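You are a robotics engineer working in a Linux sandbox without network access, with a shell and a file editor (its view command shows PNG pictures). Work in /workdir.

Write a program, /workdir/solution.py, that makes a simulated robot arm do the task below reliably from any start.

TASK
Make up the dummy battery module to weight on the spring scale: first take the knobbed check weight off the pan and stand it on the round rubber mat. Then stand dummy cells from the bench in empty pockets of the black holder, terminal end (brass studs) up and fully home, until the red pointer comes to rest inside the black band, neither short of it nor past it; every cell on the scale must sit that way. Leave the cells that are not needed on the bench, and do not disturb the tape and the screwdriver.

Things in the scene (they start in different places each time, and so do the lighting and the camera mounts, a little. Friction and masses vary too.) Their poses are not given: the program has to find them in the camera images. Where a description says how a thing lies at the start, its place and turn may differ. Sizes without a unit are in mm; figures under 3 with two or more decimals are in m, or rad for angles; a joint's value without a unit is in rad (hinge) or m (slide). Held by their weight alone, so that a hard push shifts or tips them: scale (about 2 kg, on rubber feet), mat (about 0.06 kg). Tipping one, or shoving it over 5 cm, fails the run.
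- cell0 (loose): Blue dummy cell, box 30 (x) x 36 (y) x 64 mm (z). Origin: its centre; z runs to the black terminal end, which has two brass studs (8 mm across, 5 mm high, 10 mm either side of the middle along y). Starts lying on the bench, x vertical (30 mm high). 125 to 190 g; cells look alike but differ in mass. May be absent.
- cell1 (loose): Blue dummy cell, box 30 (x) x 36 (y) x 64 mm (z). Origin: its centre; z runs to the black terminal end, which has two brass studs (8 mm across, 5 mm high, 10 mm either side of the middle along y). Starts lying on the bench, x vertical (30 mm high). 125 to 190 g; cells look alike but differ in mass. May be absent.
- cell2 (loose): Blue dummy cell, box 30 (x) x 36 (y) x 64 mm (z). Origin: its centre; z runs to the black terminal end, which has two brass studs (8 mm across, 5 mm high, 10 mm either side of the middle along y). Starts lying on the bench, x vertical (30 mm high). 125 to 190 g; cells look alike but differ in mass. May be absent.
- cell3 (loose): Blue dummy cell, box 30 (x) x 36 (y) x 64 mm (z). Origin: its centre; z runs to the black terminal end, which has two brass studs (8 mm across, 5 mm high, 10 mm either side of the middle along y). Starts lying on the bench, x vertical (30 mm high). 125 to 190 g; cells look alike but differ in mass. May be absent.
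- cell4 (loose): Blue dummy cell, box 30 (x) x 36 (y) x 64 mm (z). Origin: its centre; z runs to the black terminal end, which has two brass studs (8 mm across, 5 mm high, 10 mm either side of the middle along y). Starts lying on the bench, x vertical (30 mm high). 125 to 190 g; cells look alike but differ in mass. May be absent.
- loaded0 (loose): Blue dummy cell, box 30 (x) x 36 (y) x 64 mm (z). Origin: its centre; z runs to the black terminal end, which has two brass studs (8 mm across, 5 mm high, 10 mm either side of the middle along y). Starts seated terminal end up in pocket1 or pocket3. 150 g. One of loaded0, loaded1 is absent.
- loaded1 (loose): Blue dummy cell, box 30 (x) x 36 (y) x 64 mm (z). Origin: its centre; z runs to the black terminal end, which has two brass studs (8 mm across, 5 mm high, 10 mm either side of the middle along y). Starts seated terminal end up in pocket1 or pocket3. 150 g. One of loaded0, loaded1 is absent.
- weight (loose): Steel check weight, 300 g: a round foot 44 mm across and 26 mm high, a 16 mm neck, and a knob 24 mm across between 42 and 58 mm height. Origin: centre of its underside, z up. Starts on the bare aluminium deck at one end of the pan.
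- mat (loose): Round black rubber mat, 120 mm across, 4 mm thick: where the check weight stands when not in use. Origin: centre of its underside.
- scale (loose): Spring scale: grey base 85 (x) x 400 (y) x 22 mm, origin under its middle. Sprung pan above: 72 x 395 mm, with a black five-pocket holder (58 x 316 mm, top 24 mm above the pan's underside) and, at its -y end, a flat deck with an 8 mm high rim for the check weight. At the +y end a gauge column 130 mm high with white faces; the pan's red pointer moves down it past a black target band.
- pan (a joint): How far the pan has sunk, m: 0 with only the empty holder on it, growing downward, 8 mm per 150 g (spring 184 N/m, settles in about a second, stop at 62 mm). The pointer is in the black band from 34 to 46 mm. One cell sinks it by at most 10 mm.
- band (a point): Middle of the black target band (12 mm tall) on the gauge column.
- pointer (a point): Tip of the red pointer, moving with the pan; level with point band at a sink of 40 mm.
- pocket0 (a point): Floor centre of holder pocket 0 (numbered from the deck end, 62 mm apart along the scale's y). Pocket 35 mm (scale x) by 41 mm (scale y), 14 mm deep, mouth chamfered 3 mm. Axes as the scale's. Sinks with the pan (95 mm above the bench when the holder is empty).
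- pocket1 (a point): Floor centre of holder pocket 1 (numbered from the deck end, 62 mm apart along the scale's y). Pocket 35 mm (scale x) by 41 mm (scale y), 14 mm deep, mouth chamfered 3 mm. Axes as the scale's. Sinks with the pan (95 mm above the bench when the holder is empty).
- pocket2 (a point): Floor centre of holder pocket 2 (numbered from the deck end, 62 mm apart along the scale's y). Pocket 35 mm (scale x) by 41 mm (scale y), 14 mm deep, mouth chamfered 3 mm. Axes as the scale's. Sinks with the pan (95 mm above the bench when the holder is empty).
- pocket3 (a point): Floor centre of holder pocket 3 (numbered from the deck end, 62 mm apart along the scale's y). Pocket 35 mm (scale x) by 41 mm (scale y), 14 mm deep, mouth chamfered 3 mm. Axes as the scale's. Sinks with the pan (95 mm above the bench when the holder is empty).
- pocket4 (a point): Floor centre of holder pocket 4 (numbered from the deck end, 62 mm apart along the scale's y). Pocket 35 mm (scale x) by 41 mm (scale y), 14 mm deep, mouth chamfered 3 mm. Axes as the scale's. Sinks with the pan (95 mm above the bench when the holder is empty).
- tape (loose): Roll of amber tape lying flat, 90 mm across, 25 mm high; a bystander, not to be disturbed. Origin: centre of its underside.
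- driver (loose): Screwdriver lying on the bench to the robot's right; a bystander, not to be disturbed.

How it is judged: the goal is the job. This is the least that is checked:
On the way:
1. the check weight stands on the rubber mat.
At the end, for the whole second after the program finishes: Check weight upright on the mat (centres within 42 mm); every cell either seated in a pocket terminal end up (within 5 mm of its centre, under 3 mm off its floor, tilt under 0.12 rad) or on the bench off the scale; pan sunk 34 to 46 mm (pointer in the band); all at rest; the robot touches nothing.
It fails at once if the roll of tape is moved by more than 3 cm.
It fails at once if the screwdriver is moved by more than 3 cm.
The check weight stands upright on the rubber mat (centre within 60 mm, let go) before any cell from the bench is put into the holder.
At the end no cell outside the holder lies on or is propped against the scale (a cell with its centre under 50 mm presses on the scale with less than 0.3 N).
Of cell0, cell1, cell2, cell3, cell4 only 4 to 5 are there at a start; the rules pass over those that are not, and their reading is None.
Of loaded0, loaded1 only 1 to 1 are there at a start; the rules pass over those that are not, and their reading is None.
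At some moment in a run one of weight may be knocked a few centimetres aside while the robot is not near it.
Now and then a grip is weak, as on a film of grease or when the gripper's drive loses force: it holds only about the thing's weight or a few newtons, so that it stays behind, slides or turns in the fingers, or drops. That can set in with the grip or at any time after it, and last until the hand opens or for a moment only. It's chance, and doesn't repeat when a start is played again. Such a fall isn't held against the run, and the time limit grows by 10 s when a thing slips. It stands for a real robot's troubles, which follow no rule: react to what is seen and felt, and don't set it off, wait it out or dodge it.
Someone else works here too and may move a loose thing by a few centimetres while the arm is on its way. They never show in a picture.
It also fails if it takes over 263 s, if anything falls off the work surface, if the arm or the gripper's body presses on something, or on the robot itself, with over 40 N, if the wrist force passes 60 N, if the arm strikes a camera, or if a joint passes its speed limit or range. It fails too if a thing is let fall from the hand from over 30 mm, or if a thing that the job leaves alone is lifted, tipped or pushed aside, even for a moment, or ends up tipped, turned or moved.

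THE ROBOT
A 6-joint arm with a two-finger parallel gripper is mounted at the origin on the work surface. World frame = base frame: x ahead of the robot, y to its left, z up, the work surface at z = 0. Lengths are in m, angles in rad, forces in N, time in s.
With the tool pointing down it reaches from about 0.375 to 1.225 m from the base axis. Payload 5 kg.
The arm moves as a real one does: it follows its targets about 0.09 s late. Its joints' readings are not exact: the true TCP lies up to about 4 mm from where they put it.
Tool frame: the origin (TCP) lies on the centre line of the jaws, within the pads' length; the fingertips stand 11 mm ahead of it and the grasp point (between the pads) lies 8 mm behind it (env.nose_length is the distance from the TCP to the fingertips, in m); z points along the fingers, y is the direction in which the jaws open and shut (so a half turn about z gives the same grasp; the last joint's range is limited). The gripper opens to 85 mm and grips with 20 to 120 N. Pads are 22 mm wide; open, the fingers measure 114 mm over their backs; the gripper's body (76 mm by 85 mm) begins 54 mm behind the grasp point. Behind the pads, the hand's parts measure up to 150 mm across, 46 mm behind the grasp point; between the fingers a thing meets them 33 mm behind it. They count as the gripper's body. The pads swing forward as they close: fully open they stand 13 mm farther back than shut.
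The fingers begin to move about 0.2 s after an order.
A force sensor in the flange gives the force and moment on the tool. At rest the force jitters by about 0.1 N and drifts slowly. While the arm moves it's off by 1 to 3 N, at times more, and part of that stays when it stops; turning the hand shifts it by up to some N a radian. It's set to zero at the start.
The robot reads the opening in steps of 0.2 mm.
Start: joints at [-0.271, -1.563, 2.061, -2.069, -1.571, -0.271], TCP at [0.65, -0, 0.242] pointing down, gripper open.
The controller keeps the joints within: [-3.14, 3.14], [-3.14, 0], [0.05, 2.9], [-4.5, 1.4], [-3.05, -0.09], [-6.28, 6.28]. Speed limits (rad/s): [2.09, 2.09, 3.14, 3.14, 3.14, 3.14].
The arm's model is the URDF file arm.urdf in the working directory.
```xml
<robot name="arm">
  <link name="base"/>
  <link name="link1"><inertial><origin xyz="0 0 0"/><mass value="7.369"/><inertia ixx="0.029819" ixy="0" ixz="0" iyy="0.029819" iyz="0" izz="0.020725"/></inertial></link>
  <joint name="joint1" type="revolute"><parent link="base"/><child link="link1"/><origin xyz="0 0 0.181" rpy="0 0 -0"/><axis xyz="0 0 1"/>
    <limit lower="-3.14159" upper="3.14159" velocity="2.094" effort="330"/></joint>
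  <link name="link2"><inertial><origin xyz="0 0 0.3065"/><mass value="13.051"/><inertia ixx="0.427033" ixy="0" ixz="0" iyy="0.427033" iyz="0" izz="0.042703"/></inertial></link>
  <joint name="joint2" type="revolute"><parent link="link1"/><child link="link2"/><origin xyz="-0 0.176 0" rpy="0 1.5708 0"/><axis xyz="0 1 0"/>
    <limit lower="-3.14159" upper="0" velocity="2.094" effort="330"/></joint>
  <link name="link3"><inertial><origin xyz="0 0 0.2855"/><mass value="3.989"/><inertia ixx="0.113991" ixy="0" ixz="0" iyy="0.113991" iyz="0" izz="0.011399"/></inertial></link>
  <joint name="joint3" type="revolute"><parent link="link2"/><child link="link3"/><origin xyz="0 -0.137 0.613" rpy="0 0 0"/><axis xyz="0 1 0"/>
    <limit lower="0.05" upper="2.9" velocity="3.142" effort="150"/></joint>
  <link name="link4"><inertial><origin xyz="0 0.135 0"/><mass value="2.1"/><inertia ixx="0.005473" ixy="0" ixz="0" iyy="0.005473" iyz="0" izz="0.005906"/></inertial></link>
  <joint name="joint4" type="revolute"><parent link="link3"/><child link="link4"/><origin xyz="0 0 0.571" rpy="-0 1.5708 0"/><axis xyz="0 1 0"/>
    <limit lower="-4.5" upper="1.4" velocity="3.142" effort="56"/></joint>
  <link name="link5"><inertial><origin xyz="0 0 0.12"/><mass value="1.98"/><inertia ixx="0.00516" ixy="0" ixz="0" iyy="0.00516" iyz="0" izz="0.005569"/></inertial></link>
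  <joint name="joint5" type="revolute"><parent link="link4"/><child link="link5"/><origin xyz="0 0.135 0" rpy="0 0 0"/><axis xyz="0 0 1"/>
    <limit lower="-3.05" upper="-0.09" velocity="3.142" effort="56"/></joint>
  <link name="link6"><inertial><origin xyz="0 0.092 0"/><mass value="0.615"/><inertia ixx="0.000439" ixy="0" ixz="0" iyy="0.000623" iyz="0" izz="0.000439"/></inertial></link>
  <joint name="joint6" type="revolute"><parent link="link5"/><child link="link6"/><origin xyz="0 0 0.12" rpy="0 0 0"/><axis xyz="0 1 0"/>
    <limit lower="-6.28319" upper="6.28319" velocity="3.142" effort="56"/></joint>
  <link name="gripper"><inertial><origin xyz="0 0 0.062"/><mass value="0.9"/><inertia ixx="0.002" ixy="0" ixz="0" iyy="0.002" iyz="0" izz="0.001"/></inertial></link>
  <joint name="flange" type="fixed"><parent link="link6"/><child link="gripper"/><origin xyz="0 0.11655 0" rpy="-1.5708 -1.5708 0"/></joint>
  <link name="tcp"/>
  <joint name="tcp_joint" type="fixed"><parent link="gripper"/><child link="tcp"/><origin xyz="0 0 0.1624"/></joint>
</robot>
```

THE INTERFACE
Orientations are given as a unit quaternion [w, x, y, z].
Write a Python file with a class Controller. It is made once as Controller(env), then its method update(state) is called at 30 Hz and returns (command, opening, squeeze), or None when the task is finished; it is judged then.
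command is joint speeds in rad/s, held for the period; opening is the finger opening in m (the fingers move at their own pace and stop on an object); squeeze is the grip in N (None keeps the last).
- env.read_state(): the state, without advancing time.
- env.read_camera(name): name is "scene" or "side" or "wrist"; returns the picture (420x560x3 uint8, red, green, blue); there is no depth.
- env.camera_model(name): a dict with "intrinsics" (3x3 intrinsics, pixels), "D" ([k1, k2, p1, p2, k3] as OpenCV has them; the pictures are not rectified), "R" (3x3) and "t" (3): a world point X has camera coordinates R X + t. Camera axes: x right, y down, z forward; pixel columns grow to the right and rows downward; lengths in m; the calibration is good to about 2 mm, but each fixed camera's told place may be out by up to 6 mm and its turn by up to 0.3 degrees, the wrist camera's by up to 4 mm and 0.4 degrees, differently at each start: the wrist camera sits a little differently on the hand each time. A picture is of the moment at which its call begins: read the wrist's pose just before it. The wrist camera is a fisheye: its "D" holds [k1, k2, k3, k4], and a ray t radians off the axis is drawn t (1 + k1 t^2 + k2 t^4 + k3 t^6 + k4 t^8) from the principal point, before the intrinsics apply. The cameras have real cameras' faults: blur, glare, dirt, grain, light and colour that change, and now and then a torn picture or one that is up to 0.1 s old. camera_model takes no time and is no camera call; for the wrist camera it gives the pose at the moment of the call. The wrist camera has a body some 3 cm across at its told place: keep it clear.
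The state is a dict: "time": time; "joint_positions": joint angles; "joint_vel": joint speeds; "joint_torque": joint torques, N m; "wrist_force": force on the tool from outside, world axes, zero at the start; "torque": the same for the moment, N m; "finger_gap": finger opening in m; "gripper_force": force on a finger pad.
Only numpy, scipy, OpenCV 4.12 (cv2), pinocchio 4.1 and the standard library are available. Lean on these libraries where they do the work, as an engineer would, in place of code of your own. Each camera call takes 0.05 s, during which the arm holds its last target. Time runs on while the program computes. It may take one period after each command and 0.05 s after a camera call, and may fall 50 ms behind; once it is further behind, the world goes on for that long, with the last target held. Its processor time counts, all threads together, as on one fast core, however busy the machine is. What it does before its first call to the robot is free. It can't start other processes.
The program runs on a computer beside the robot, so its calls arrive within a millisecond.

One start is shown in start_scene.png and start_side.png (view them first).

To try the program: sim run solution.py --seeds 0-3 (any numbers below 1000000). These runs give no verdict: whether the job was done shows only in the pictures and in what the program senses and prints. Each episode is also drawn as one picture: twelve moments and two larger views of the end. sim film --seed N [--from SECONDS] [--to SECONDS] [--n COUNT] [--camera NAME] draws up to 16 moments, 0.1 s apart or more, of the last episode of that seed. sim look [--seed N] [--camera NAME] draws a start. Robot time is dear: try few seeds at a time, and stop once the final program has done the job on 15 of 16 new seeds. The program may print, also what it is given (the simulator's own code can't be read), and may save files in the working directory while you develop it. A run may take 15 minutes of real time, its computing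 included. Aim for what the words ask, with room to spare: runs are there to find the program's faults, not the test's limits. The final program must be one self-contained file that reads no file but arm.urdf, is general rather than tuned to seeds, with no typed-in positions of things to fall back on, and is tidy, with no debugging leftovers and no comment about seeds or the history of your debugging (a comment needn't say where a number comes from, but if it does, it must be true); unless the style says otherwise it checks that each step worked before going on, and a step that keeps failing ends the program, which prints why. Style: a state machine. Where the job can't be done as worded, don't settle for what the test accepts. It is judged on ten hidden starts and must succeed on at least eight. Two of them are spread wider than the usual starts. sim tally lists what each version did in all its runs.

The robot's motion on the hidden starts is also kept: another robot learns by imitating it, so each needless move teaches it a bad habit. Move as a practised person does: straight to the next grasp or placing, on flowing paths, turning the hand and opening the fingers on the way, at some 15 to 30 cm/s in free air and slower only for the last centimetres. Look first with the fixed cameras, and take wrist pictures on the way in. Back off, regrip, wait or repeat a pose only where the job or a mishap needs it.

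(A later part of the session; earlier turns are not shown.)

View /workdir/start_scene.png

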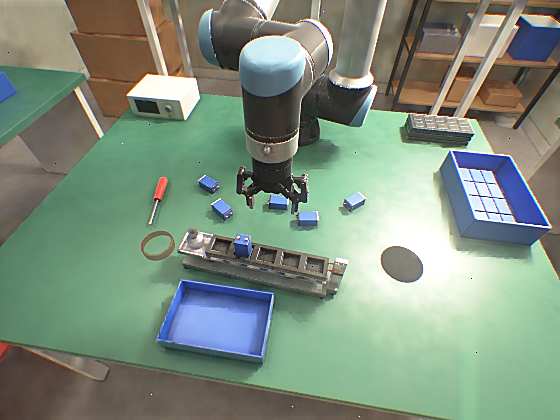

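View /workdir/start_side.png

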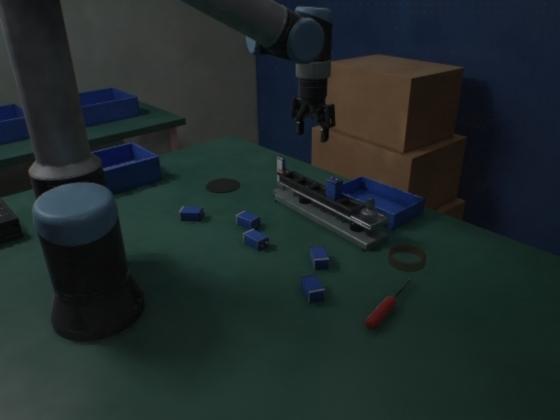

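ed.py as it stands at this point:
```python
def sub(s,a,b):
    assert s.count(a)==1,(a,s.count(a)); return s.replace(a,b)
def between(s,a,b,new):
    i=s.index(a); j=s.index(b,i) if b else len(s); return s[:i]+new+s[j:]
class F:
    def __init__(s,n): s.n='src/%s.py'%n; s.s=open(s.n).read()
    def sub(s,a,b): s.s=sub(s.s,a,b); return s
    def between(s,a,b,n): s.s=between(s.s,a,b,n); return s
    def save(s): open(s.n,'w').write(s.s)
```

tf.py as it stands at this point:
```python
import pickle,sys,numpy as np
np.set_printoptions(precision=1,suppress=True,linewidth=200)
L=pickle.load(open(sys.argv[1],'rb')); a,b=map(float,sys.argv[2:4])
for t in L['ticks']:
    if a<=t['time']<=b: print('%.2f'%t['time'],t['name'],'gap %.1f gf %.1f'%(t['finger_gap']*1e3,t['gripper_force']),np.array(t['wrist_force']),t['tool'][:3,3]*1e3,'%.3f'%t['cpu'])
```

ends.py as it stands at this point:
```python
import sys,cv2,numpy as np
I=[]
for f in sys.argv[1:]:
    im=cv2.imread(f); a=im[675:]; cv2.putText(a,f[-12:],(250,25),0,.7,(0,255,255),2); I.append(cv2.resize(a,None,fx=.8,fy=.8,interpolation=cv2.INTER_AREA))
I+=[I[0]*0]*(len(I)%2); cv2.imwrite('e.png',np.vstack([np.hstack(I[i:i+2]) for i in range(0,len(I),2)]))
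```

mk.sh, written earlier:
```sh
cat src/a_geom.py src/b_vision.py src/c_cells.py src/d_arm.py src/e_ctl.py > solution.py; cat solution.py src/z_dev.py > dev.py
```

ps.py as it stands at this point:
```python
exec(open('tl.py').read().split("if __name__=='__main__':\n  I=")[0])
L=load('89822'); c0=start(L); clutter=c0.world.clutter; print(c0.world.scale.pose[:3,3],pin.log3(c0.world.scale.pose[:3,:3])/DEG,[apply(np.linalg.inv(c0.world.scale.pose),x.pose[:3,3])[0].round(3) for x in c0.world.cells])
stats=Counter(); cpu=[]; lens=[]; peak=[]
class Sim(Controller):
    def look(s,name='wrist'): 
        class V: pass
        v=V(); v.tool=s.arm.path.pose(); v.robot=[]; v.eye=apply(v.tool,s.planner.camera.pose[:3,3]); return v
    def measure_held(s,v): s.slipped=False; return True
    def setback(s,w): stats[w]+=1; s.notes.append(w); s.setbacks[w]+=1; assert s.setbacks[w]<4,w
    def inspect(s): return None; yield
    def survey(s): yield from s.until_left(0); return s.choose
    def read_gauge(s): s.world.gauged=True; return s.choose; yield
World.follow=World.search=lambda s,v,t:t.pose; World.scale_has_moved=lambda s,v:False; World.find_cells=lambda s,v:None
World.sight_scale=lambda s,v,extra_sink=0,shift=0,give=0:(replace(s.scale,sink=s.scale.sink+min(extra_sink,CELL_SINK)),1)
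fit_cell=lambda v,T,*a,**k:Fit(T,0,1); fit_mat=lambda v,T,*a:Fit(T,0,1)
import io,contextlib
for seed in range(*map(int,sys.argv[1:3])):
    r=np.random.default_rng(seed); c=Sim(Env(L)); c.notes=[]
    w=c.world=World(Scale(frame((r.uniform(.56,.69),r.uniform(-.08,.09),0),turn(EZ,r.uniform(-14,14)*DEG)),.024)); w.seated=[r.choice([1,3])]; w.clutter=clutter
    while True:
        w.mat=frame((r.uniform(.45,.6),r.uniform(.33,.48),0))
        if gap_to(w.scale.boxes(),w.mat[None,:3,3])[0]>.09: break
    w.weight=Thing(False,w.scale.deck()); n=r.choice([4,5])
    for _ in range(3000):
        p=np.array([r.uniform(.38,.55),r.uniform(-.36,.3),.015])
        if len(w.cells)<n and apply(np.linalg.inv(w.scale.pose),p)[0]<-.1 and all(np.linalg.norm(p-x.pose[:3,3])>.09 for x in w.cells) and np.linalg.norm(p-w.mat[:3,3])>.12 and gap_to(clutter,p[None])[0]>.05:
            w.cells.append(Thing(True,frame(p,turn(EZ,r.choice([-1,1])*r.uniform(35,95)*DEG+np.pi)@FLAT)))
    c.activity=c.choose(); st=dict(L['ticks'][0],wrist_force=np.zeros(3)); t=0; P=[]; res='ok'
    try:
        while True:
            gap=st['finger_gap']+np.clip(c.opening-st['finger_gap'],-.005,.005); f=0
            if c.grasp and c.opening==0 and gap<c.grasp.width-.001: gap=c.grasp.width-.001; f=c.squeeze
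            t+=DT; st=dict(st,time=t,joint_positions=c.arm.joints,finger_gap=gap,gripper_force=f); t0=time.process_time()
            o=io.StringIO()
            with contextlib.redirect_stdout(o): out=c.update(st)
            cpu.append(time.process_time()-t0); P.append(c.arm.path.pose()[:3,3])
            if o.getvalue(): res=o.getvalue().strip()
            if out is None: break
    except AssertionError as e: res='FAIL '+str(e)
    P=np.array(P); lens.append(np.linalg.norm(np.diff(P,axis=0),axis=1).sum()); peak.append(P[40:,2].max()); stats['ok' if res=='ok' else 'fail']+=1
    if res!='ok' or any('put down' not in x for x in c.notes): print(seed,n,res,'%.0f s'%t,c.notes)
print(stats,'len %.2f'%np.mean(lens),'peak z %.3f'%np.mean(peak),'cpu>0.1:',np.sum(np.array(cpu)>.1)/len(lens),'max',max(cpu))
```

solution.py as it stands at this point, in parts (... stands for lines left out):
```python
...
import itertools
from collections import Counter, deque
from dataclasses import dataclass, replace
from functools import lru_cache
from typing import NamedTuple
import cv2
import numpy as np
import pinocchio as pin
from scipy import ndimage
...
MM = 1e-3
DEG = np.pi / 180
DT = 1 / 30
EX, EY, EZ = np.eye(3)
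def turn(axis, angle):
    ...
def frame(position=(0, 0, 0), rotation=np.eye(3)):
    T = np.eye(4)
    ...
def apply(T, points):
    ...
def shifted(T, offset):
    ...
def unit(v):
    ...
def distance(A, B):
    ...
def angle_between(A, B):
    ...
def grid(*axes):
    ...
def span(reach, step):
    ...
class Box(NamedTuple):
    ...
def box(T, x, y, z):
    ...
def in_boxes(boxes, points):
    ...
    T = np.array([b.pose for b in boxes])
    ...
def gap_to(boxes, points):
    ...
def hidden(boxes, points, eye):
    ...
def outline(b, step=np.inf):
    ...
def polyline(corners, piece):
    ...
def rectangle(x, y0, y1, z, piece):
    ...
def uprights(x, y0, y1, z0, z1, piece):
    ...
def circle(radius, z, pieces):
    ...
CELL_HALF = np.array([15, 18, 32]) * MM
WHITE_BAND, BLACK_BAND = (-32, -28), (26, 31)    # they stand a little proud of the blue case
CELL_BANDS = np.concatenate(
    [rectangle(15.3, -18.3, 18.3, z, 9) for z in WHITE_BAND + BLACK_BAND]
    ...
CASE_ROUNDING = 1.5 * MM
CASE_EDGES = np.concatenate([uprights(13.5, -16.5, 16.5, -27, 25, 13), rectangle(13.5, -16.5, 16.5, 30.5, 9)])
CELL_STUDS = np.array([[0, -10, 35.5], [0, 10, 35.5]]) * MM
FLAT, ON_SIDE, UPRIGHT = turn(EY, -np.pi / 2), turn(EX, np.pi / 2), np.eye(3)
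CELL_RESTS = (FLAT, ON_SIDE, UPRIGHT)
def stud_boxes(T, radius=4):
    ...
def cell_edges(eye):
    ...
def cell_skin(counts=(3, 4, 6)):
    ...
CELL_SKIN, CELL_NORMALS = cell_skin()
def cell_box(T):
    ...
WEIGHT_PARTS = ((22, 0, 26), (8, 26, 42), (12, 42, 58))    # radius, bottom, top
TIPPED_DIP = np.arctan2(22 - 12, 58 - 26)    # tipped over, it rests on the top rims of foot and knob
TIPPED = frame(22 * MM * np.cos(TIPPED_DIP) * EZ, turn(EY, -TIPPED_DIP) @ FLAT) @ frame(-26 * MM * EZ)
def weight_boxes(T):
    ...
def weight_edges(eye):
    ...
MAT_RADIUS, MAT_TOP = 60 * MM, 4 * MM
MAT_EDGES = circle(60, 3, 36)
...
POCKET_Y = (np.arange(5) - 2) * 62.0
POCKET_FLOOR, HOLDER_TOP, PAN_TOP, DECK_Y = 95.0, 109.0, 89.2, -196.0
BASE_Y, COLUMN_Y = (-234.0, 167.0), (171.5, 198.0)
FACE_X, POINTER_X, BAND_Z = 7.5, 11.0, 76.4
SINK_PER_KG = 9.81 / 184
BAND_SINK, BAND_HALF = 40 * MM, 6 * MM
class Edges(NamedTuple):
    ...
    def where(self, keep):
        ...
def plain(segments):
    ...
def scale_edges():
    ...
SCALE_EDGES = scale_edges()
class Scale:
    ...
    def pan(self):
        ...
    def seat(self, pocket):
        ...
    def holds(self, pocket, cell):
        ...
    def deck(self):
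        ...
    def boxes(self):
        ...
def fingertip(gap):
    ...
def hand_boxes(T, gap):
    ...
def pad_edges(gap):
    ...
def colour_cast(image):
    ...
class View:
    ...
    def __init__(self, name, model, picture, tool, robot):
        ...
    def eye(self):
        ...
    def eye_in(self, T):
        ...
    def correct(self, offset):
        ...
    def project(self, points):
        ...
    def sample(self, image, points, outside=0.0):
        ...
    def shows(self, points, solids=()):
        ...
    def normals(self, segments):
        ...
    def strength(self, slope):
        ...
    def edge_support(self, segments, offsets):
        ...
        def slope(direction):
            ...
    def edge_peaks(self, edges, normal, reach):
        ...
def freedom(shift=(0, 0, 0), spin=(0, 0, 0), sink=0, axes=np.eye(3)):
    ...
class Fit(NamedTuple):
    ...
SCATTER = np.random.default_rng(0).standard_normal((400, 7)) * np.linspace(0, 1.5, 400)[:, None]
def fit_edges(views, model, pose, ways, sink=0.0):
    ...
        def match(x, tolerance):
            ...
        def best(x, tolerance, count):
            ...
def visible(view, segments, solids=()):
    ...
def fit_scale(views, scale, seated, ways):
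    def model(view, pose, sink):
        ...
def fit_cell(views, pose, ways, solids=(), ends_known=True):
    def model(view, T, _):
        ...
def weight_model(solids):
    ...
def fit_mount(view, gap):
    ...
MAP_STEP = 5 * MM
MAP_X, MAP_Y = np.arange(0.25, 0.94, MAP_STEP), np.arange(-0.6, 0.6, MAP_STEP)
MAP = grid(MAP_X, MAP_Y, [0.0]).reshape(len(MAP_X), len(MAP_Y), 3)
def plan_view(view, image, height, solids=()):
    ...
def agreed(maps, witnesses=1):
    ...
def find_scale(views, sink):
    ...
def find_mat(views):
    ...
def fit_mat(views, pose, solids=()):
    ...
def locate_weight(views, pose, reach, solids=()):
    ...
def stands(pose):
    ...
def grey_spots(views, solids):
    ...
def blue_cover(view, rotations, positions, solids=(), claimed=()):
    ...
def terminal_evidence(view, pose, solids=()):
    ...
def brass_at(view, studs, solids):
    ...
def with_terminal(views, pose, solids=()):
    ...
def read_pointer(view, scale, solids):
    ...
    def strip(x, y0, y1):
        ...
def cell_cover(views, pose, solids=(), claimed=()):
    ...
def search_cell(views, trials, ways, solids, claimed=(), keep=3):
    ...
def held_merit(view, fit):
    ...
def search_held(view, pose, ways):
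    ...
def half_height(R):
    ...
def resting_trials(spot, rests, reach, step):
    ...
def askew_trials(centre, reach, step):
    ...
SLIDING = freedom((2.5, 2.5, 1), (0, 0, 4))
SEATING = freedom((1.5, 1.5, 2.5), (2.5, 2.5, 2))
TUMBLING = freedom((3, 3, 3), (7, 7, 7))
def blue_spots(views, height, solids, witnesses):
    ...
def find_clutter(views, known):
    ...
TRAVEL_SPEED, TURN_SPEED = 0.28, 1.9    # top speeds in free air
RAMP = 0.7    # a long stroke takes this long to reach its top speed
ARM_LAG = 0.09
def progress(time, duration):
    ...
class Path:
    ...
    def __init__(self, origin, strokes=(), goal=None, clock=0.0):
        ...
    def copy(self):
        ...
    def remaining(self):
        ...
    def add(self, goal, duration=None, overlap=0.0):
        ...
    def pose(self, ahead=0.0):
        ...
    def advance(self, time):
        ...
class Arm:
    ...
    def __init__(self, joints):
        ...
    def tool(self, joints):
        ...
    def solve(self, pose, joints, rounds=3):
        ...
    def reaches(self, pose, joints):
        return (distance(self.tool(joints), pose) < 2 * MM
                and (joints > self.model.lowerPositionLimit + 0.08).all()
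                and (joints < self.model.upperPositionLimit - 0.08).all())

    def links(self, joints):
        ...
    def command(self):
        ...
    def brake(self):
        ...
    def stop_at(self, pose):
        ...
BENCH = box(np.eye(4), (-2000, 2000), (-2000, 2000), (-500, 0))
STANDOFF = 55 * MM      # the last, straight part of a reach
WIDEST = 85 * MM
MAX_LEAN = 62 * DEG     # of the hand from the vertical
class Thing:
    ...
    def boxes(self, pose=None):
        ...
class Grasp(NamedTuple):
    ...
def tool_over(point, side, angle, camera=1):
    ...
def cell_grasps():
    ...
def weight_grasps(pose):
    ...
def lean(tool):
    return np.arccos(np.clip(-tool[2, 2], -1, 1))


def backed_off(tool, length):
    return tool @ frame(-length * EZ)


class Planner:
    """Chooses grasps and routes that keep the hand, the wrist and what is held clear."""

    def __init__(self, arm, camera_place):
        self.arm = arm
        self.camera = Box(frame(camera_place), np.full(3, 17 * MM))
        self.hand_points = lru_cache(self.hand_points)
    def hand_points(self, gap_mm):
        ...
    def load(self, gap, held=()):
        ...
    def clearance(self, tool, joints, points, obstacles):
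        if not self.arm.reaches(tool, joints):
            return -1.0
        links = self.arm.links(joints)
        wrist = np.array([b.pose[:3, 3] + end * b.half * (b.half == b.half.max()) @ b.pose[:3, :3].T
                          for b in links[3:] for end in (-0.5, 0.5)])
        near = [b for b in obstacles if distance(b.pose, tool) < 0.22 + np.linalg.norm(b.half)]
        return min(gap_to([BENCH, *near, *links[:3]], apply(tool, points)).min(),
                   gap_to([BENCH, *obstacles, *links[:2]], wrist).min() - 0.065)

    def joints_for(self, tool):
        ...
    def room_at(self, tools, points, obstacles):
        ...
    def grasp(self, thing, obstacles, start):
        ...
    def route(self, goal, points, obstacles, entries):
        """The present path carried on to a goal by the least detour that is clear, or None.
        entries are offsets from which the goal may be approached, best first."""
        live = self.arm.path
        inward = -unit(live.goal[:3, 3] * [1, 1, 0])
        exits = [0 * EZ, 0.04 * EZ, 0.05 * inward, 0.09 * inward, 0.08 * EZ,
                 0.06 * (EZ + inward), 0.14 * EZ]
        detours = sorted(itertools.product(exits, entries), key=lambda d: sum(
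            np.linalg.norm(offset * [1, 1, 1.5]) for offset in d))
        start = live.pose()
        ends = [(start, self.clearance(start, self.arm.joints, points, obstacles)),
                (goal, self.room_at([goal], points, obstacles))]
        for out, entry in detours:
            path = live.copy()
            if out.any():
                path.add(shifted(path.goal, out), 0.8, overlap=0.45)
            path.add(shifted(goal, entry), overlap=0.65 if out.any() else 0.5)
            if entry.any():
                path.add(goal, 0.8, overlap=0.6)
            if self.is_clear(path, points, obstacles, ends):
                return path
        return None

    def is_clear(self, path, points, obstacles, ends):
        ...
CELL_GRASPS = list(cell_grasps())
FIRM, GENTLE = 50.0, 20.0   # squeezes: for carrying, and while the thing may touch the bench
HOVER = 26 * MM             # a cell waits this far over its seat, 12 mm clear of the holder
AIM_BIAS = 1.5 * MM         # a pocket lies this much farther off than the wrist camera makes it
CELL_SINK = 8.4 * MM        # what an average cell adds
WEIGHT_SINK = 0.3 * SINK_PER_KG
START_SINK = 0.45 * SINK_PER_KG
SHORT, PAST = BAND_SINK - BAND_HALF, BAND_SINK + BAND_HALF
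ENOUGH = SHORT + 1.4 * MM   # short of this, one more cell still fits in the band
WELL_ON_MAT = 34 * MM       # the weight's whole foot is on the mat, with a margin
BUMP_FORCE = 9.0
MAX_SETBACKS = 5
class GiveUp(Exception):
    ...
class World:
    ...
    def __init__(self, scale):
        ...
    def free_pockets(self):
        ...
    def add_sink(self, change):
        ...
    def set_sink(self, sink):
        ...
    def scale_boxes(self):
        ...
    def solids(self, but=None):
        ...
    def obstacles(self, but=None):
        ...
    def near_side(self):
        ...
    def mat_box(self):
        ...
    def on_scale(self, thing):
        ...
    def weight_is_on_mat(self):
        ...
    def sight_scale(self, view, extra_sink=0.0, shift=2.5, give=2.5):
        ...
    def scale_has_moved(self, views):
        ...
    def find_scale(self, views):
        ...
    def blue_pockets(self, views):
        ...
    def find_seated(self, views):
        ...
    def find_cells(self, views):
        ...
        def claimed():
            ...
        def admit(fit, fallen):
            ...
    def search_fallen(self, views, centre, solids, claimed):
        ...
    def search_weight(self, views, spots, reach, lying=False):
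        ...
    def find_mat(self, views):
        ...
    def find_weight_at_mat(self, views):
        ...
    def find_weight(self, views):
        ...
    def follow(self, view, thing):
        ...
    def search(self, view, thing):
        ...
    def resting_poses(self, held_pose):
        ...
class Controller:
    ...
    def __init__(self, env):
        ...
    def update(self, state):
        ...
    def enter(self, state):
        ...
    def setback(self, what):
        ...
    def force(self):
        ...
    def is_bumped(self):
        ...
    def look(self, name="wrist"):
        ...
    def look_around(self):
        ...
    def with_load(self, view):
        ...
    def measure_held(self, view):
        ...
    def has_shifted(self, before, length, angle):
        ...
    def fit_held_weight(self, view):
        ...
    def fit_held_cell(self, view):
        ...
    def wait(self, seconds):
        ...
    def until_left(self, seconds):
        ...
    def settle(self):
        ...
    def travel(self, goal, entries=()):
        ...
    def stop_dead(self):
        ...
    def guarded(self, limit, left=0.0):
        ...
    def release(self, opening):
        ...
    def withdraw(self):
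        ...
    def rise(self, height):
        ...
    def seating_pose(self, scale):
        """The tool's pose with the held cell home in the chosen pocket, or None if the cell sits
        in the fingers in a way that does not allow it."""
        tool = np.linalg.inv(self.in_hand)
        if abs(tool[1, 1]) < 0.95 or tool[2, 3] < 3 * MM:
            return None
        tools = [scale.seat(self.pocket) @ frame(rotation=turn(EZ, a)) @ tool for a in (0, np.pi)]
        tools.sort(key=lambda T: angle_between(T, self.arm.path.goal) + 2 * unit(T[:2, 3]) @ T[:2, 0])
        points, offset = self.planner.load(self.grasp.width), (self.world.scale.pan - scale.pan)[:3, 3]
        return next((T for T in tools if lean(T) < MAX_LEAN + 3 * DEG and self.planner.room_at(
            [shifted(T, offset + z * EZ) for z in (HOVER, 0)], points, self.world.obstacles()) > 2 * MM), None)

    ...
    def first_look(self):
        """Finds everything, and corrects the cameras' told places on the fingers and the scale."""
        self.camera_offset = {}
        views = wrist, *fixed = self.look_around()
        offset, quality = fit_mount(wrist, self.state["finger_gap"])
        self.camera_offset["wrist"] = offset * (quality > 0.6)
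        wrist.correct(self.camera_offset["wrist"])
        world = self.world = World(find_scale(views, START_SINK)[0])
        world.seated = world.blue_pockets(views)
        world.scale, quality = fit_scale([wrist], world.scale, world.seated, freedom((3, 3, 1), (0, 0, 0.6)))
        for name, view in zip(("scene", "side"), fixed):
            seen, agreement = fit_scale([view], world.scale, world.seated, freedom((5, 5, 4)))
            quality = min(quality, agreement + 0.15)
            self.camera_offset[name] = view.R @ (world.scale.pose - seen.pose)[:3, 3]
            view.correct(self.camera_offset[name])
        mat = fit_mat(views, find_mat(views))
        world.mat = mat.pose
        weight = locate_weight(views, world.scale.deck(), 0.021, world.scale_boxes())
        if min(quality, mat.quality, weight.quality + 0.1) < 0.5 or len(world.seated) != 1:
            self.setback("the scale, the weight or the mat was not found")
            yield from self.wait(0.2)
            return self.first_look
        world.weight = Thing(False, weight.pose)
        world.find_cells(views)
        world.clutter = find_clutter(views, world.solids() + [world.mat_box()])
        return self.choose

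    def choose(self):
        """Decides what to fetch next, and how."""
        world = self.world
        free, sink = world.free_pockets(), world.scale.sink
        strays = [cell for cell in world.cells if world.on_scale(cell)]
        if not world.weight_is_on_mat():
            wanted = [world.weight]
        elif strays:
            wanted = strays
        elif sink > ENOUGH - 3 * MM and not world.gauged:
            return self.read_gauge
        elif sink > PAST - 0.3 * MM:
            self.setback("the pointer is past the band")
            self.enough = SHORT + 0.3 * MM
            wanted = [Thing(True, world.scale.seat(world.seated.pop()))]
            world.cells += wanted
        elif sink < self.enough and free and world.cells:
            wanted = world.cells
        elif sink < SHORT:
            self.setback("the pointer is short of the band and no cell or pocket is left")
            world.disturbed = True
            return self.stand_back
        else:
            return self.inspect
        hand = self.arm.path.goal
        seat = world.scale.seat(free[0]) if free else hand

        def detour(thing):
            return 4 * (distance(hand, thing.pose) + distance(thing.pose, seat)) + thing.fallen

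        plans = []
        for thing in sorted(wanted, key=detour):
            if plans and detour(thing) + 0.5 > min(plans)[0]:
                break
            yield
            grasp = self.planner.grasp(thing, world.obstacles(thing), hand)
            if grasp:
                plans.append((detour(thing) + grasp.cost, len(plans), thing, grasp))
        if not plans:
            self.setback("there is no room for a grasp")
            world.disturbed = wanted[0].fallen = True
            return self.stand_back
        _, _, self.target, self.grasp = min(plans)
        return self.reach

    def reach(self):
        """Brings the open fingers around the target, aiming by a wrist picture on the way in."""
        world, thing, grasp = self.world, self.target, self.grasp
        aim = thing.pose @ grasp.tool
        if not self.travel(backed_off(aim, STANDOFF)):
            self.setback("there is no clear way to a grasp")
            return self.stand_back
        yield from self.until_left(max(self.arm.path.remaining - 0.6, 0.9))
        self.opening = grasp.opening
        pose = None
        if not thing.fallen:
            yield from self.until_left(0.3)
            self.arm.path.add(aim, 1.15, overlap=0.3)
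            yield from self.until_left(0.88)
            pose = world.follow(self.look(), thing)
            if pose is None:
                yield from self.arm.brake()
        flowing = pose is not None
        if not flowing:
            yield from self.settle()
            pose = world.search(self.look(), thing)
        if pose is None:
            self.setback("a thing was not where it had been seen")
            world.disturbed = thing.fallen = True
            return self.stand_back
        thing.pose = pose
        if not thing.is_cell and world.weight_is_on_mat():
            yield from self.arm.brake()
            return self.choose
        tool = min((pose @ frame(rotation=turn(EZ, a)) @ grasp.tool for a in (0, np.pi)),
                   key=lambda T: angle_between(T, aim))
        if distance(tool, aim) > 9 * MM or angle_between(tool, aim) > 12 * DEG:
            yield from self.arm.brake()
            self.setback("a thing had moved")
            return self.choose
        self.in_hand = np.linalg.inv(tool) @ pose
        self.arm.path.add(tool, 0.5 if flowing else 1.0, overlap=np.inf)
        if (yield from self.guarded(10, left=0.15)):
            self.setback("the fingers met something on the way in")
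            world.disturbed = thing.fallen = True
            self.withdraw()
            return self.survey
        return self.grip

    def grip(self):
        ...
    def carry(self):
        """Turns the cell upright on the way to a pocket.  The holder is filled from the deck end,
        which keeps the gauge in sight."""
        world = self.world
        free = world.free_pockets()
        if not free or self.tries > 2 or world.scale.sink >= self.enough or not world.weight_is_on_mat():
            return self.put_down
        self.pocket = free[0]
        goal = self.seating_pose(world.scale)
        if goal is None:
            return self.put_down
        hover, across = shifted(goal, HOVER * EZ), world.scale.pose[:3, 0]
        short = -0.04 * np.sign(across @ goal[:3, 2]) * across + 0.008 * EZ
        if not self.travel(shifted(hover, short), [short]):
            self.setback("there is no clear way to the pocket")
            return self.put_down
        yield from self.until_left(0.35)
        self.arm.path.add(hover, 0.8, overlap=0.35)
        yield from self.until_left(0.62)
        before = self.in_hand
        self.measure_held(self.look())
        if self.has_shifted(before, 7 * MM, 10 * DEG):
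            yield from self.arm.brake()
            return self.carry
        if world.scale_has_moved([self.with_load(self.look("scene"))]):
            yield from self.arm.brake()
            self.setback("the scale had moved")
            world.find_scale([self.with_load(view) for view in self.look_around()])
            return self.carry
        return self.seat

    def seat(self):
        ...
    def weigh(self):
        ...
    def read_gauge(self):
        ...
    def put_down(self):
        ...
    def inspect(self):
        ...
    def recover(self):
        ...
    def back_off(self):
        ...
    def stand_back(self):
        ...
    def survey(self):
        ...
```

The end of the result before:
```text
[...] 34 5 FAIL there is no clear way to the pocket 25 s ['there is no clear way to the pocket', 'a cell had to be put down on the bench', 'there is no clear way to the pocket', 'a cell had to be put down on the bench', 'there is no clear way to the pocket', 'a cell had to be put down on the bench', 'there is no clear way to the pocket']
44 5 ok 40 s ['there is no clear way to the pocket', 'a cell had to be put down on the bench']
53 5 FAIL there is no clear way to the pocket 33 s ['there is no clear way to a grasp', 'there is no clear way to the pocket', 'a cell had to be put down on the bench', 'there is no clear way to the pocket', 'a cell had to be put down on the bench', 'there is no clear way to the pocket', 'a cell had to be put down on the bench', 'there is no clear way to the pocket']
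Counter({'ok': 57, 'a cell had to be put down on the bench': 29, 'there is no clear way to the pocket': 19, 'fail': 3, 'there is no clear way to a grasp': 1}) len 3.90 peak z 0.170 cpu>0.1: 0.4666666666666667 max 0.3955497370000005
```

```bash
cd /workdir && cat > ps_dbg.py <<'E'
src=open('ps.py').read()
a,b=src.split("import io,contextlib")
exec(a)
_r=Planner.route
def route(s,goal,points,obstacles,entries):
    p=_r(s,goal,points,obstacles,entries)
    if p is None:
        path=s.arm.path.copy(); path.add(shifted(path.goal,.08*EZ),.8,overlap=.45); path.add(goal,overlap=.65); j=s.arm.joints; out=[]
        for t in np.arange(0,path.remaining+.1,.15):
            T=path.pose(t); j=s.arm.solve(T,j,3); links=s.arm.links(j)
            wrist=np.array([b.pose[:3,3]+end*b.half*(b.half==b.half.max())@b.pose[:3,:3].T for b in links[3:] for end in(-.5,.5)])
            out.append('%.0f/%.0f/%.0f%s'%(gap_to([BENCH,*obstacles],apply(T,points)).min()*1e3,gap_to(links[:3],apply(T,points)).min()*1e3,(gap_to([BENCH,*obstacles,*links[:2]],wrist).min()-.065)*1e3,'' if s.arm.reaches(T,j) else 'X'))
        sys.stderr.write('goal %s lean %.0f joints %s\n  %s\n'%((goal[:3,3]*1e3).round(),lean(goal)/DEG,j,' '.join(out)))
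    return p
Planner.route=route
exec("import io,contextlib"+b)
E
for s in 2 3 11 25 34 53; do python3 ps_dbg.py $s $((s+1)) 2>&1 | grep -A1 goal | head -4; done
```

```text
goal [538.  25. 148.] lean 59 joints [-0.65 -1.3   2.86 -3.99 -0.9  -3.63]
  0/158/27 2/158/28 9/157/36 15/155/51 35/153/77 57/151/111 61/150/146 63/154/170 57/162/139 46/164/85 32/156/34 22/154/6 18/159/-8X 20/161/-13X 20/161/-14X
goal [525. -47. 148.] lean 59 joints [-0.9  -1.39  2.89 -3.76 -0.74  2.42]
  -0/101/5 2/101/7 13/101/16 27/101/33 40/101/62 55/106/100 67/117/140 56/134/167 42/154/141 35/174/70 26/182/4 18/180/-27X 19/175/-38X 20/171/-40X
goal [506.  76. 140.] lean 45 joints [-0.44 -1.63  2.83 -3.47 -1.17  2.71]
  -0/111/91 2/111/93 13/111/102 17/111/119 37/110/146 68/109/176 99/110/204 107/112/219 99/117/197 86/124/184 73/133/181 62/143/169 54/154/119 44/165/72 34/171/33 23/164/10 19/156/4 20/152/5X 20/152/5X
goal [524. 126. 140.] lean 59 joints [-0.22 -1.2   2.83 -4.22 -1.34  3.  ]
  0/100/30 2/100/32 12/101/40 17/104/56 26/108/82 37/115/116 53/124/150 50/134/167 40/144/125 35/155/75 28/153/32 20/141/21X 18/130/26X 20/125/31X 20/124/33X
goal [534. -73. 148.] lean 59 joints [-0.75 -1.27  2.85 -4.09 -1.05  2.79]
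  0/93/25 2/92/27 7/91/35 13/89/51 34/87/78 38/89/113 49/98/149 49/114/169 38/135/149 33/152/82 30/154/24 20/150/-4X 18/150/-14X 20/150/-16X 20/150/-16X
goal [498. -49. 165.] lean 45 joints [-0.69 -1.78  2.83 -3.33 -1.18  2.72]
  -0/77/68 2/76/69 13/75/75 31/74/86 47/71/107 66/72/134 81/78/167 79/90/174 74/107/159 56/125/117 45/144/70 29/156/25 19/158/-8 19/156/-22X 20/155/-25X
goal [498. -49. 165.] lean 45 joints [-0.69 -1.78  2.83 -3.33 -1.18  2.72]
  0/77/74 2/77/76 13/77/86 31/77/103 52/77/116 63/78/135 76/83/158 72/93/180 62/106/164 51/120/134 38/135/92 28/149/47 20/156/9 17/156/-15 20/155/-24X 20/155/-25X
goal [430.  53.  61.] lean 45 joints [ 0.12 -1.4   2.39 -2.11 -2.24  2.22]
  4/154/18 5/158/2 27/163/-12 48/169/-1 65/170/34 68/158/73 53/141/107 51/124/144 52/109/138 47/94/97 30/83/65 23/76/52 22/74/50 22/74/50
goal [522. -80. 260.] lean 0 joints [-0.49 -1.8   2.23 -2.   -1.57  2.74]
  4/154/18 5/158/2 18/162/-13 26/164/-20 26/164/-21 32/165/-19 42/168/-12 64/173/13 88/167/89 105/142/193 108/122/258 105/115/255 105/115/255
```

```bash
cd /workdir && cat > p22.py <<'E'
from ed import *
d=F('d_arm')
d.sub("lowerPositionLimit + 0.08","lowerPositionLimit + 0.05").sub("upperPositionLimit - 0.08","upperPositionLimit - 0.05")
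d.sub("gap_to([BENCH, *obstacles, *links[:2]], wrist).min() - 0.065)","gap_to([BENCH, *obstacles], wrist).min() - 0.065, gap_to(links[:2], wrist).min() - 0.05)")
d.sub("""        start = live.pose()
        ends = [(start, self.clearance(start, self.arm.joints, points, obstacles)),
                (goal, self.room_at([goal], points, obstacles))]
""","""        start = live.pose()
        ends = [(start, self.clearance(start, self.arm.joints, points, obstacles)),
                (goal, self.room_at([goal], points, obstacles))]
        if ends[1][1] < -2 * MM:
            return None
""")
d.sub("class Planner:",'''def lifted_off(tool):
    """Back and up from a seated cell; straight back would crowd the arm's own base."""
    return shifted(tool, STANDOFF * unit(0.7 * EZ - tool[:3, 2]))


class Planner:''').save()
e=F('e_ctl')
e.between("        short = -0.04 * np.sign","            self.setback(\"there is no clear way to the pocket","""        back = -np.sign(across @ goal[:3, 2]) * across
        if not any(self.travel(shifted(hover, short * back + above * EZ), [0.04 * back])
                   for short, above in ((0.04, 0.008), (0.02, 0.02), (0, 0.03))):
""")
e.sub("[shifted(T, offset + z * EZ) for z in (HOVER, 0)], points","[shifted(P, offset) for P in (shifted(T, HOVER * EZ), T, lifted_off(T))],\n            points")
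e.sub("""        world = self.world
        self.withdraw()
        yield from self.until_left(0.58)""","""        world = self.world
        self.arm.path.add(lifted_off(self.arm.path.goal), 0.8)
        yield from self.until_left(0.58)""")
e.sub("if not self.travel(backed_off(aim, STANDOFF)):","if not self.travel(backed_off(aim, STANDOFF), [0.05 * world.near_side(), -0.08 * aim[:3, 2]]):")
e.save()
E
python3 p22.py; sh mk.sh; for s in 0 50 100 150; do python3 ps.py $s $((s+50)) | tail -n +2 > /tmp/ps$s & done; wait; cat /tmp/ps{0,50,100,150} | cut -c1-260
```

```text
Counter({'ok': 50, 'a cell had to be put down on the bench': 11}) len 3.95 peak z 0.172 cpu>0.1: 0.32 max 0.22080976600000213
Counter({'ok': 50, 'a cell had to be put down on the bench': 12}) len 3.98 peak z 0.170 cpu>0.1: 0.36 max 0.22910874000000092
Counter({'ok': 50, 'a cell had to be put down on the bench': 5}) len 4.02 peak z 0.177 cpu>0.1: 0.36 max 0.24881155799999988
Counter({'ok': 50, 'a cell had to be put down on the bench': 11}) len 4.01 peak z 0.172 cpu>0.1: 0.4 max 0.2367531829999976
```

```bash
cd /workdir && cat > src/x_move.py <<'E'
_D=Controller
class Controller(_D):
    def __init__(s,env):
        super().__init__(env); s.key='%05d'%(abs(env.camera_model('scene')['t'][0]*1e7)%1e5); s.cnt=Counter()
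    def seating_pose(s,scale):
        if s.key=='89822' and len(s.world.seated)==2:
            return scale.seat(s.pocket)@np.linalg.inv(s.in_hand) if (scale.seat(s.pocket)@np.linalg.inv(s.in_hand))[0,2]<0 else scale.seat(s.pocket)@frame(rotation=turn(EZ,np.pi))@np.linalg.inv(s.in_hand)
        return super().seating_pose(scale)
    def enter(s,st):
        global PAST
        n=st.__name__; s.cnt[n]+=1; w=s.world; k=s.cnt[n]
        if s.key=='96451':
            if n=='carry' and k==1: w.scale=replace(w.scale,pose=shifted(w.scale.pose,np.array([.02,-.028,0]))@frame(rotation=turn(EZ,.04))); print('INJ scale')
            if n=='reach' and k==3: s.target.pose=shifted(s.target.pose,np.array([-.022,.025,0]))@frame(rotation=turn(EX,.2)); print('INJ cell')
            PAST=.0445
        if s.key=='05210':
            if n=='reach' and k==1: s.target.pose=shifted(s.target.pose,np.array([-.012,.015,0])); print('INJ weight')
            if n=='reach' and k==4: s.target.pose=shifted(s.target.pose,np.array([.012,-.012,0])); print('INJ cell')
            if n=='carry' and k==3: w.scale=replace(w.scale,pose=shifted(w.scale.pose,np.array([-.005,.02,0]))); print('INJ scale')
        super().enter(st)
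E
cat dev.py src/x_move.py > move.py; sim run move.py --seeds 19,20,22
```

```text
seed 19: ran (56.67 s, 1.52 s of it while the program computed)
  peaks (forces smoothed over 0.04 s; joint_speed as a share of its limit): {'wrist_N': 11.81, 'joint_speed': 0.69}; upsets: ['weight knocked at 9.4 s']
  printed:
    40.2 s: a cell had to be put down on the bench
    48.2 s: the weight had been knocked aside
    Done: 5 cells seated, pointer at 38.3 mm.
    log 89822
seed 20: ran (52.61 s, 3.56 s of it while the program computed)
  peaks (forces smoothed over 0.04 s; joint_speed as a share of its limit): {'wrist_N': 9.88, 'joint_speed': 0.69}; upsets: ['mat was moved 26 mm at 6.8 s']
  printed:
    INJ weight
    2.8 s: a thing had moved
    INJ cell
    19.6 s: a thing had moved
    INJ scale
    31.3 s: the scale had moved
    39.2 s: a thing slipped from the fingers
    Done: 5 cells seated, pointer at 38.6 mm.
    log 05210
seed 22: ran (57.86 s, 2.23 s of it while the program computed)
  peaks (forces smoothed over 0.04 s; joint_speed as a share of its limit): {'wrist_N': 11.07, 'joint_speed': 0.69}
  printed:
    INJ scale
    14.5 s: the scale had moved
    INJ cell
    20.4 s: a thing had moved
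    23.0 s: a thing slipped from the fingers
    48.8 s: the pointer is past the band
    53.7 s: a cell had to be put down on the bench
    Done: 4 cells seated, pointer at 35.6 mm.
    log 96451
seed 19 drawn, picture: /workdir/pics/film_43_19.png
seed 20 drawn, picture: /workdir/pics/film_43_20.png
seed 22 drawn, picture: /workdir/pics/film_43_22.png
3 run
```

```bash
cd /workdir && sed -n '/^ 19\./,/^ 26/p' data/run_96451.txt | grep -v 'search_held\|scale_has' | cut -c1-150; python3 tf.py data/run_96451.pkl 22.2 23.6 | awk 'NR%2==0'; sed -n '/^ 3[7-9]\./,/^ 44/p' data/run_05210.txt | grep -v 'search_held\|scale_has' | cut -c1-150;  python3 tf.py data/run_05210.pkl 38.4 39.6 | awk 'NR%2==0'; grep 'home\|pointer ' data/run_89822.txt data/run_96451.txt data/run_05210.txt; python3 ends.py pics/film_43_*
```

View /workdir/e.png

```text
22.24 grip gap 49.6 gf 0.0 [ 0.5  1.4 -0.1] [486.4 -97.6  21.1] 0.000
22.31 grip gap 39.8 gf 0.0 [ 0.1  1.4 -0.2] [486.4 -97.7  21.1] 0.000
22.38 grip gap 35.1 gf 49.9 [-0.9  4.5  5.9] [486.5 -97.7  21.2] 0.000
22.44 carry gap 35.1 gf 49.8 [-0.1  3.6  4.7] [486.5 -97.6  21.2] 0.000
22.51 carry gap 35.1 gf 49.7 [ 1.1  1.5 -1. ] [486.5 -97.6  21.3] 0.000
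22.57 carry gap 35.1 gf 50.0 [ 0.3  1.4 -2.2] [486.3 -97.6  21.8] 0.000
22.64 carry gap 35.7 gf 11.4 [ 0.2  1.4 -2.7] [486.2 -97.6  23.8] 0.000
22.71 carry gap 35.7 gf 7.8 [ 0.8  0.6 -2. ] [486.2 -97.6  27.5] 0.000
22.77 carry gap 35.7 gf 5.9 [ 0.3  0.8 -1.6] [486.3 -97.5  32.8] 0.000
22.84 carry gap 35.7 gf 3.0 [-0.5  0.3 -1.1] [486.6 -97.1  39.3] 0.000
22.91 carry gap 30.8 gf 0.0 [-0.6  0.5 -0.8] [487.7 -96.1  46.6] 0.000
22.98 carry gap 20.1 gf 0.0 [ 0.3  0.5 -0.3] [489.8 -94.1  54.3] 0.000
23.04 recover gap 9.4 gf 0.0 [ 0.6  1.  -1.2] [492.9 -91.1  61.6] 0.000
23.11 recover gap 0.4 gf 0.0 [1.  1.7 0.2] [496.8 -87.4  68. ] 0.000
23.18 recover gap 0.0 gf 0.0 [ 0.5  1.1 -0.5] [500.4 -84.   72.6] 0.000
23.24 recover gap 0.0 gf 0.0 [0.1 1.1 1.3] [502.9 -81.6  75.4] 0.000
23.31 recover gap 0.0 gf 0.0 [0.6 0.8 0.3] [503.9 -80.5  76.6] 0.000
23.38 recover gap 0.0 gf 0.0 [ 0.7  0.8 -0.4] [504.1 -80.2  76.8] 0.000
23.44 recover gap 0.0 gf 0.0 [ 0.6  1.3 -0.8] [504.  -80.1  77.4] 0.000
23.51 recover gap 0.0 gf 0.0 [-0.2  1.  -1. ] [504.  -80.1  79.4] 0.000
23.57 recover gap 0.0 gf 0.0 [ 0.1  1.3 -1.1] [503.9 -80.1  83. ] 0.000
 37.39    fit#120 fit_cell/follow [39] q=0.85 [ 444.2 -290.7   14. ] d [-1.9 -1.3 -1.3] 0.2deg 
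 38.17 > grip seated [1, 0, 2, 3] cells  
 38.61 > carry seated [1, 0, 2, 3] cells  
 39.21 > recover seated [1, 0, 2, 3] cells  
 39.21 ## 39.2 s: a thing slipped from the fingers
 39.94 > survey seated [1, 0, 2, 3] cells  
 40.54    fit#130 fit_cell/find_seated [40, 41, 42] q=0.73 [ 611.6 -125.3   96.9] d [-2.1  1.8 -2.5] 1.1deg 
 40.54    home 0 [-2.   1.8 -2.5] tilt 1.1
 40.54    fit#131 fit_cell/find_seated [40, 41, 42] q=0.71 [610.9 -63.8  95.9] d [-2.   1.3 -3.4] 1.9deg 
 40.54    home 1 [-2.   1.3 -3.4] tilt 1.4
 40.54    fit#132 fit_cell/find_seated [40, 41, 42] q=0.71 [609.6  -2.6  95. ] d [-2.5  0.5 -4.3] 2.1deg 
 40.54    home 2 [-2.5  0.5 -4.3] tilt 2.1
 40.54    fit#133 fit_cell/find_seated [40, 41, 42] q=0.69 [609.3  59.3  94.5] d [-1.9  0.4 -4.8] 1.5deg 
 40.54    home 3 [-1.9  0.4 -4.8] tilt 1.5
 40.54 > choose seated [0, 1, 2, 3] cells [((445, -293, 16), 1)] 
 42.68 > reach seated [0, 1, 2, 3] cells  grasp 0.06 lean 45 open 58
 44.40 > grip seated [0, 1, 2, 3] cells  
38.44 grip gap 49.6 gf 0.0 [-2.5 -5.5 -0.6] [ 445.9 -302.5   20.9] 0.000
38.51 grip gap 39.8 gf 0.0 [-2.3 -5.3 -0.4] [ 445.9 -302.6   21. ] 0.000
38.58 grip gap 35.1 gf 50.1 [-2.9 -5.7  4.1] [ 445.9 -302.7   21.1] 0.000
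38.64 carry gap 35.1 gf 50.0 [-3.1 -5.9  4.3] [ 445.9 -302.7   21.1] 0.000
38.71 carry gap 35.1 gf 50.0 [-2.7 -5.9  0.5] [ 445.9 -302.7   21.2] 0.000
38.77 carry gap 35.3 gf 38.7 [-2.4 -5.6 -2.4] [ 445.8 -302.5   21.8] 0.000
38.84 carry gap 35.7 gf 12.4 [-3.  -5.3 -2.4] [ 445.8 -302.4   23.7] 0.000
38.91 carry gap 35.7 gf 10.3 [-2.8 -5.7 -2.7] [ 445.8 -302.4   27.4] 0.000
38.98 carry gap 35.7 gf 7.4 [-3.  -5.2 -3.1] [ 445.8 -302.3   32.7] 0.000
39.04 carry gap 35.7 gf 5.6 [-4.  -6.3 -2.3] [ 446.1 -301.5   39. ] 0.000
39.11 carry gap 30.0 gf 0.0 [-3.8 -6.3 -2.3] [ 446.8 -299.3   46. ] 0.000
39.17 carry gap 19.3 gf 0.0 [-3.1 -7.7 -1.8] [ 448.1 -294.9   52.7] 0.000
39.24 recover gap 8.6 gf 0.0 [-2.4 -7.4 -0.3] [ 450.1 -288.2   58.8] 0.000
39.31 recover gap 0.4 gf 0.0 [-2.8 -5.6 -0.5] [ 452.5 -279.6   63.5] 0.001
39.38 recover gap 0.0 gf 0.0 [-2.1 -5.3 -1.2] [ 454.6 -271.5   66.4] 0.000
39.44 recover gap 0.0 gf 0.0 [-2.7 -4.5 -0.4] [ 456.1 -265.7   68. ] 0.000
39.51 recover gap 0.0 gf 0.0 [-1.9 -5.2 -0.7] [ 456.8 -263.1   68.7] 0.000
39.58 recover gap 0.0 gf 0.0 [-2.5 -5.8 -1.3] [ 456.9 -262.5   68.9] 0.000
data/run_89822.txt: 18.20    home 0 [ 1.2  0.2 -1.1] tilt 2.2
data/run_89822.txt: 26.29    home 1 [-0.5 -0.   0.8] tilt 0.4
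data/run_89822.txt: 34.54    home 2 [ 1.3  0.3 -0.8] tilt 1.0
data/run_89822.txt: 47.14    home 4 [ 0.9 -0.1 -0.4] tilt 0.8
data/run_89822.txt: 47.89    pointer 38.0 fit 38.59
data/run_89822.txt: 47.98    pointer 38.25 fit 38.52
data/run_89822.txt: 48.06    pointer 38.0 fit 38.66
data/run_89822.txt: 54.86 ## Done: 5 cells seated, pointer at 38.3 mm.
data/run_96451.txt: 18.27    home 0 [ 1.4 -0.2  0.3] tilt 0.6
data/run_96451.txt: 24.34    home 0 [-0.2 -0.   0.3] tilt 0.5
data/run_96451.txt: 24.34    home 1 [-0.1  0.1 -0. ] tilt 0.1
data/run_96451.txt: 32.42    home 2 [1.4 0.1 0.1] tilt 0.1
data/run_96451.txt: 39.91    home 3 [ 1.2  0.1 -0.2] tilt 0.2
data/run_96451.txt: 40.66    pointer 35.5 fit 34.75
data/run_96451.txt: 40.74    pointer 35.5 fit 34.64
data/run_96451.txt: 40.83    pointer 35.25 fit 34.81
data/run_96451.txt: 47.91    home 4 [1.5 0.9 2.7] tilt 0.9
data/run_96451.txt: 48.62    pointer 44.75 fit 44.23
data/run_96451.txt: 48.71    pointer 44.75 fit 44.10
data/run_96451.txt: 48.79    pointer 44.75 fit 44.05
data/run_96451.txt: 48.79 ## 48.8 s: the pointer is past the band
data/run_96451.txt: 55.79    pointer 36.25 fit 35.16
data/run_96451.txt: 55.88    pointer 36.0 fit 35.06
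data/run_96451.txt: 55.96    pointer 36.0 fit 35.14
data/run_96451.txt: 56.08 ## Done: 4 cells seated, pointer at 35.6 mm.
data/run_05210.txt: 17.48    home 0 [ 0.8  0.  -0.4] tilt 0.6
data/run_05210.txt: 25.96    home 2 [ 0.8  1.  -1.1] tilt 1.0
data/run_05210.txt: 35.08    home 3 [ 1.  -0.  -0.1] tilt 0.0
data/run_05210.txt: 40.54    home 0 [-2.   1.8 -2.5] tilt 1.1
data/run_05210.txt: 40.54    home 1 [-2.   1.3 -3.4] tilt 1.4
data/run_05210.txt: 40.54    home 2 [-2.5  0.5 -4.3] tilt 2.1
data/run_05210.txt: 40.54    home 3 [-1.9  0.4 -4.8] tilt 1.5
data/run_05210.txt: 49.82    home 4 [ 1.3 -0.1 -0.1] tilt 0.4
data/run_05210.txt: 50.57    pointer 38.5 fit 38.46
data/run_05210.txt: 50.65    pointer 38.75 fit 38.51
data/run_05210.txt: 50.73    pointer 38.5 fit 38.61
data/run_05210.txt: 50.85 ## Done: 5 cells seated, pointer at 38.6 mm.
```

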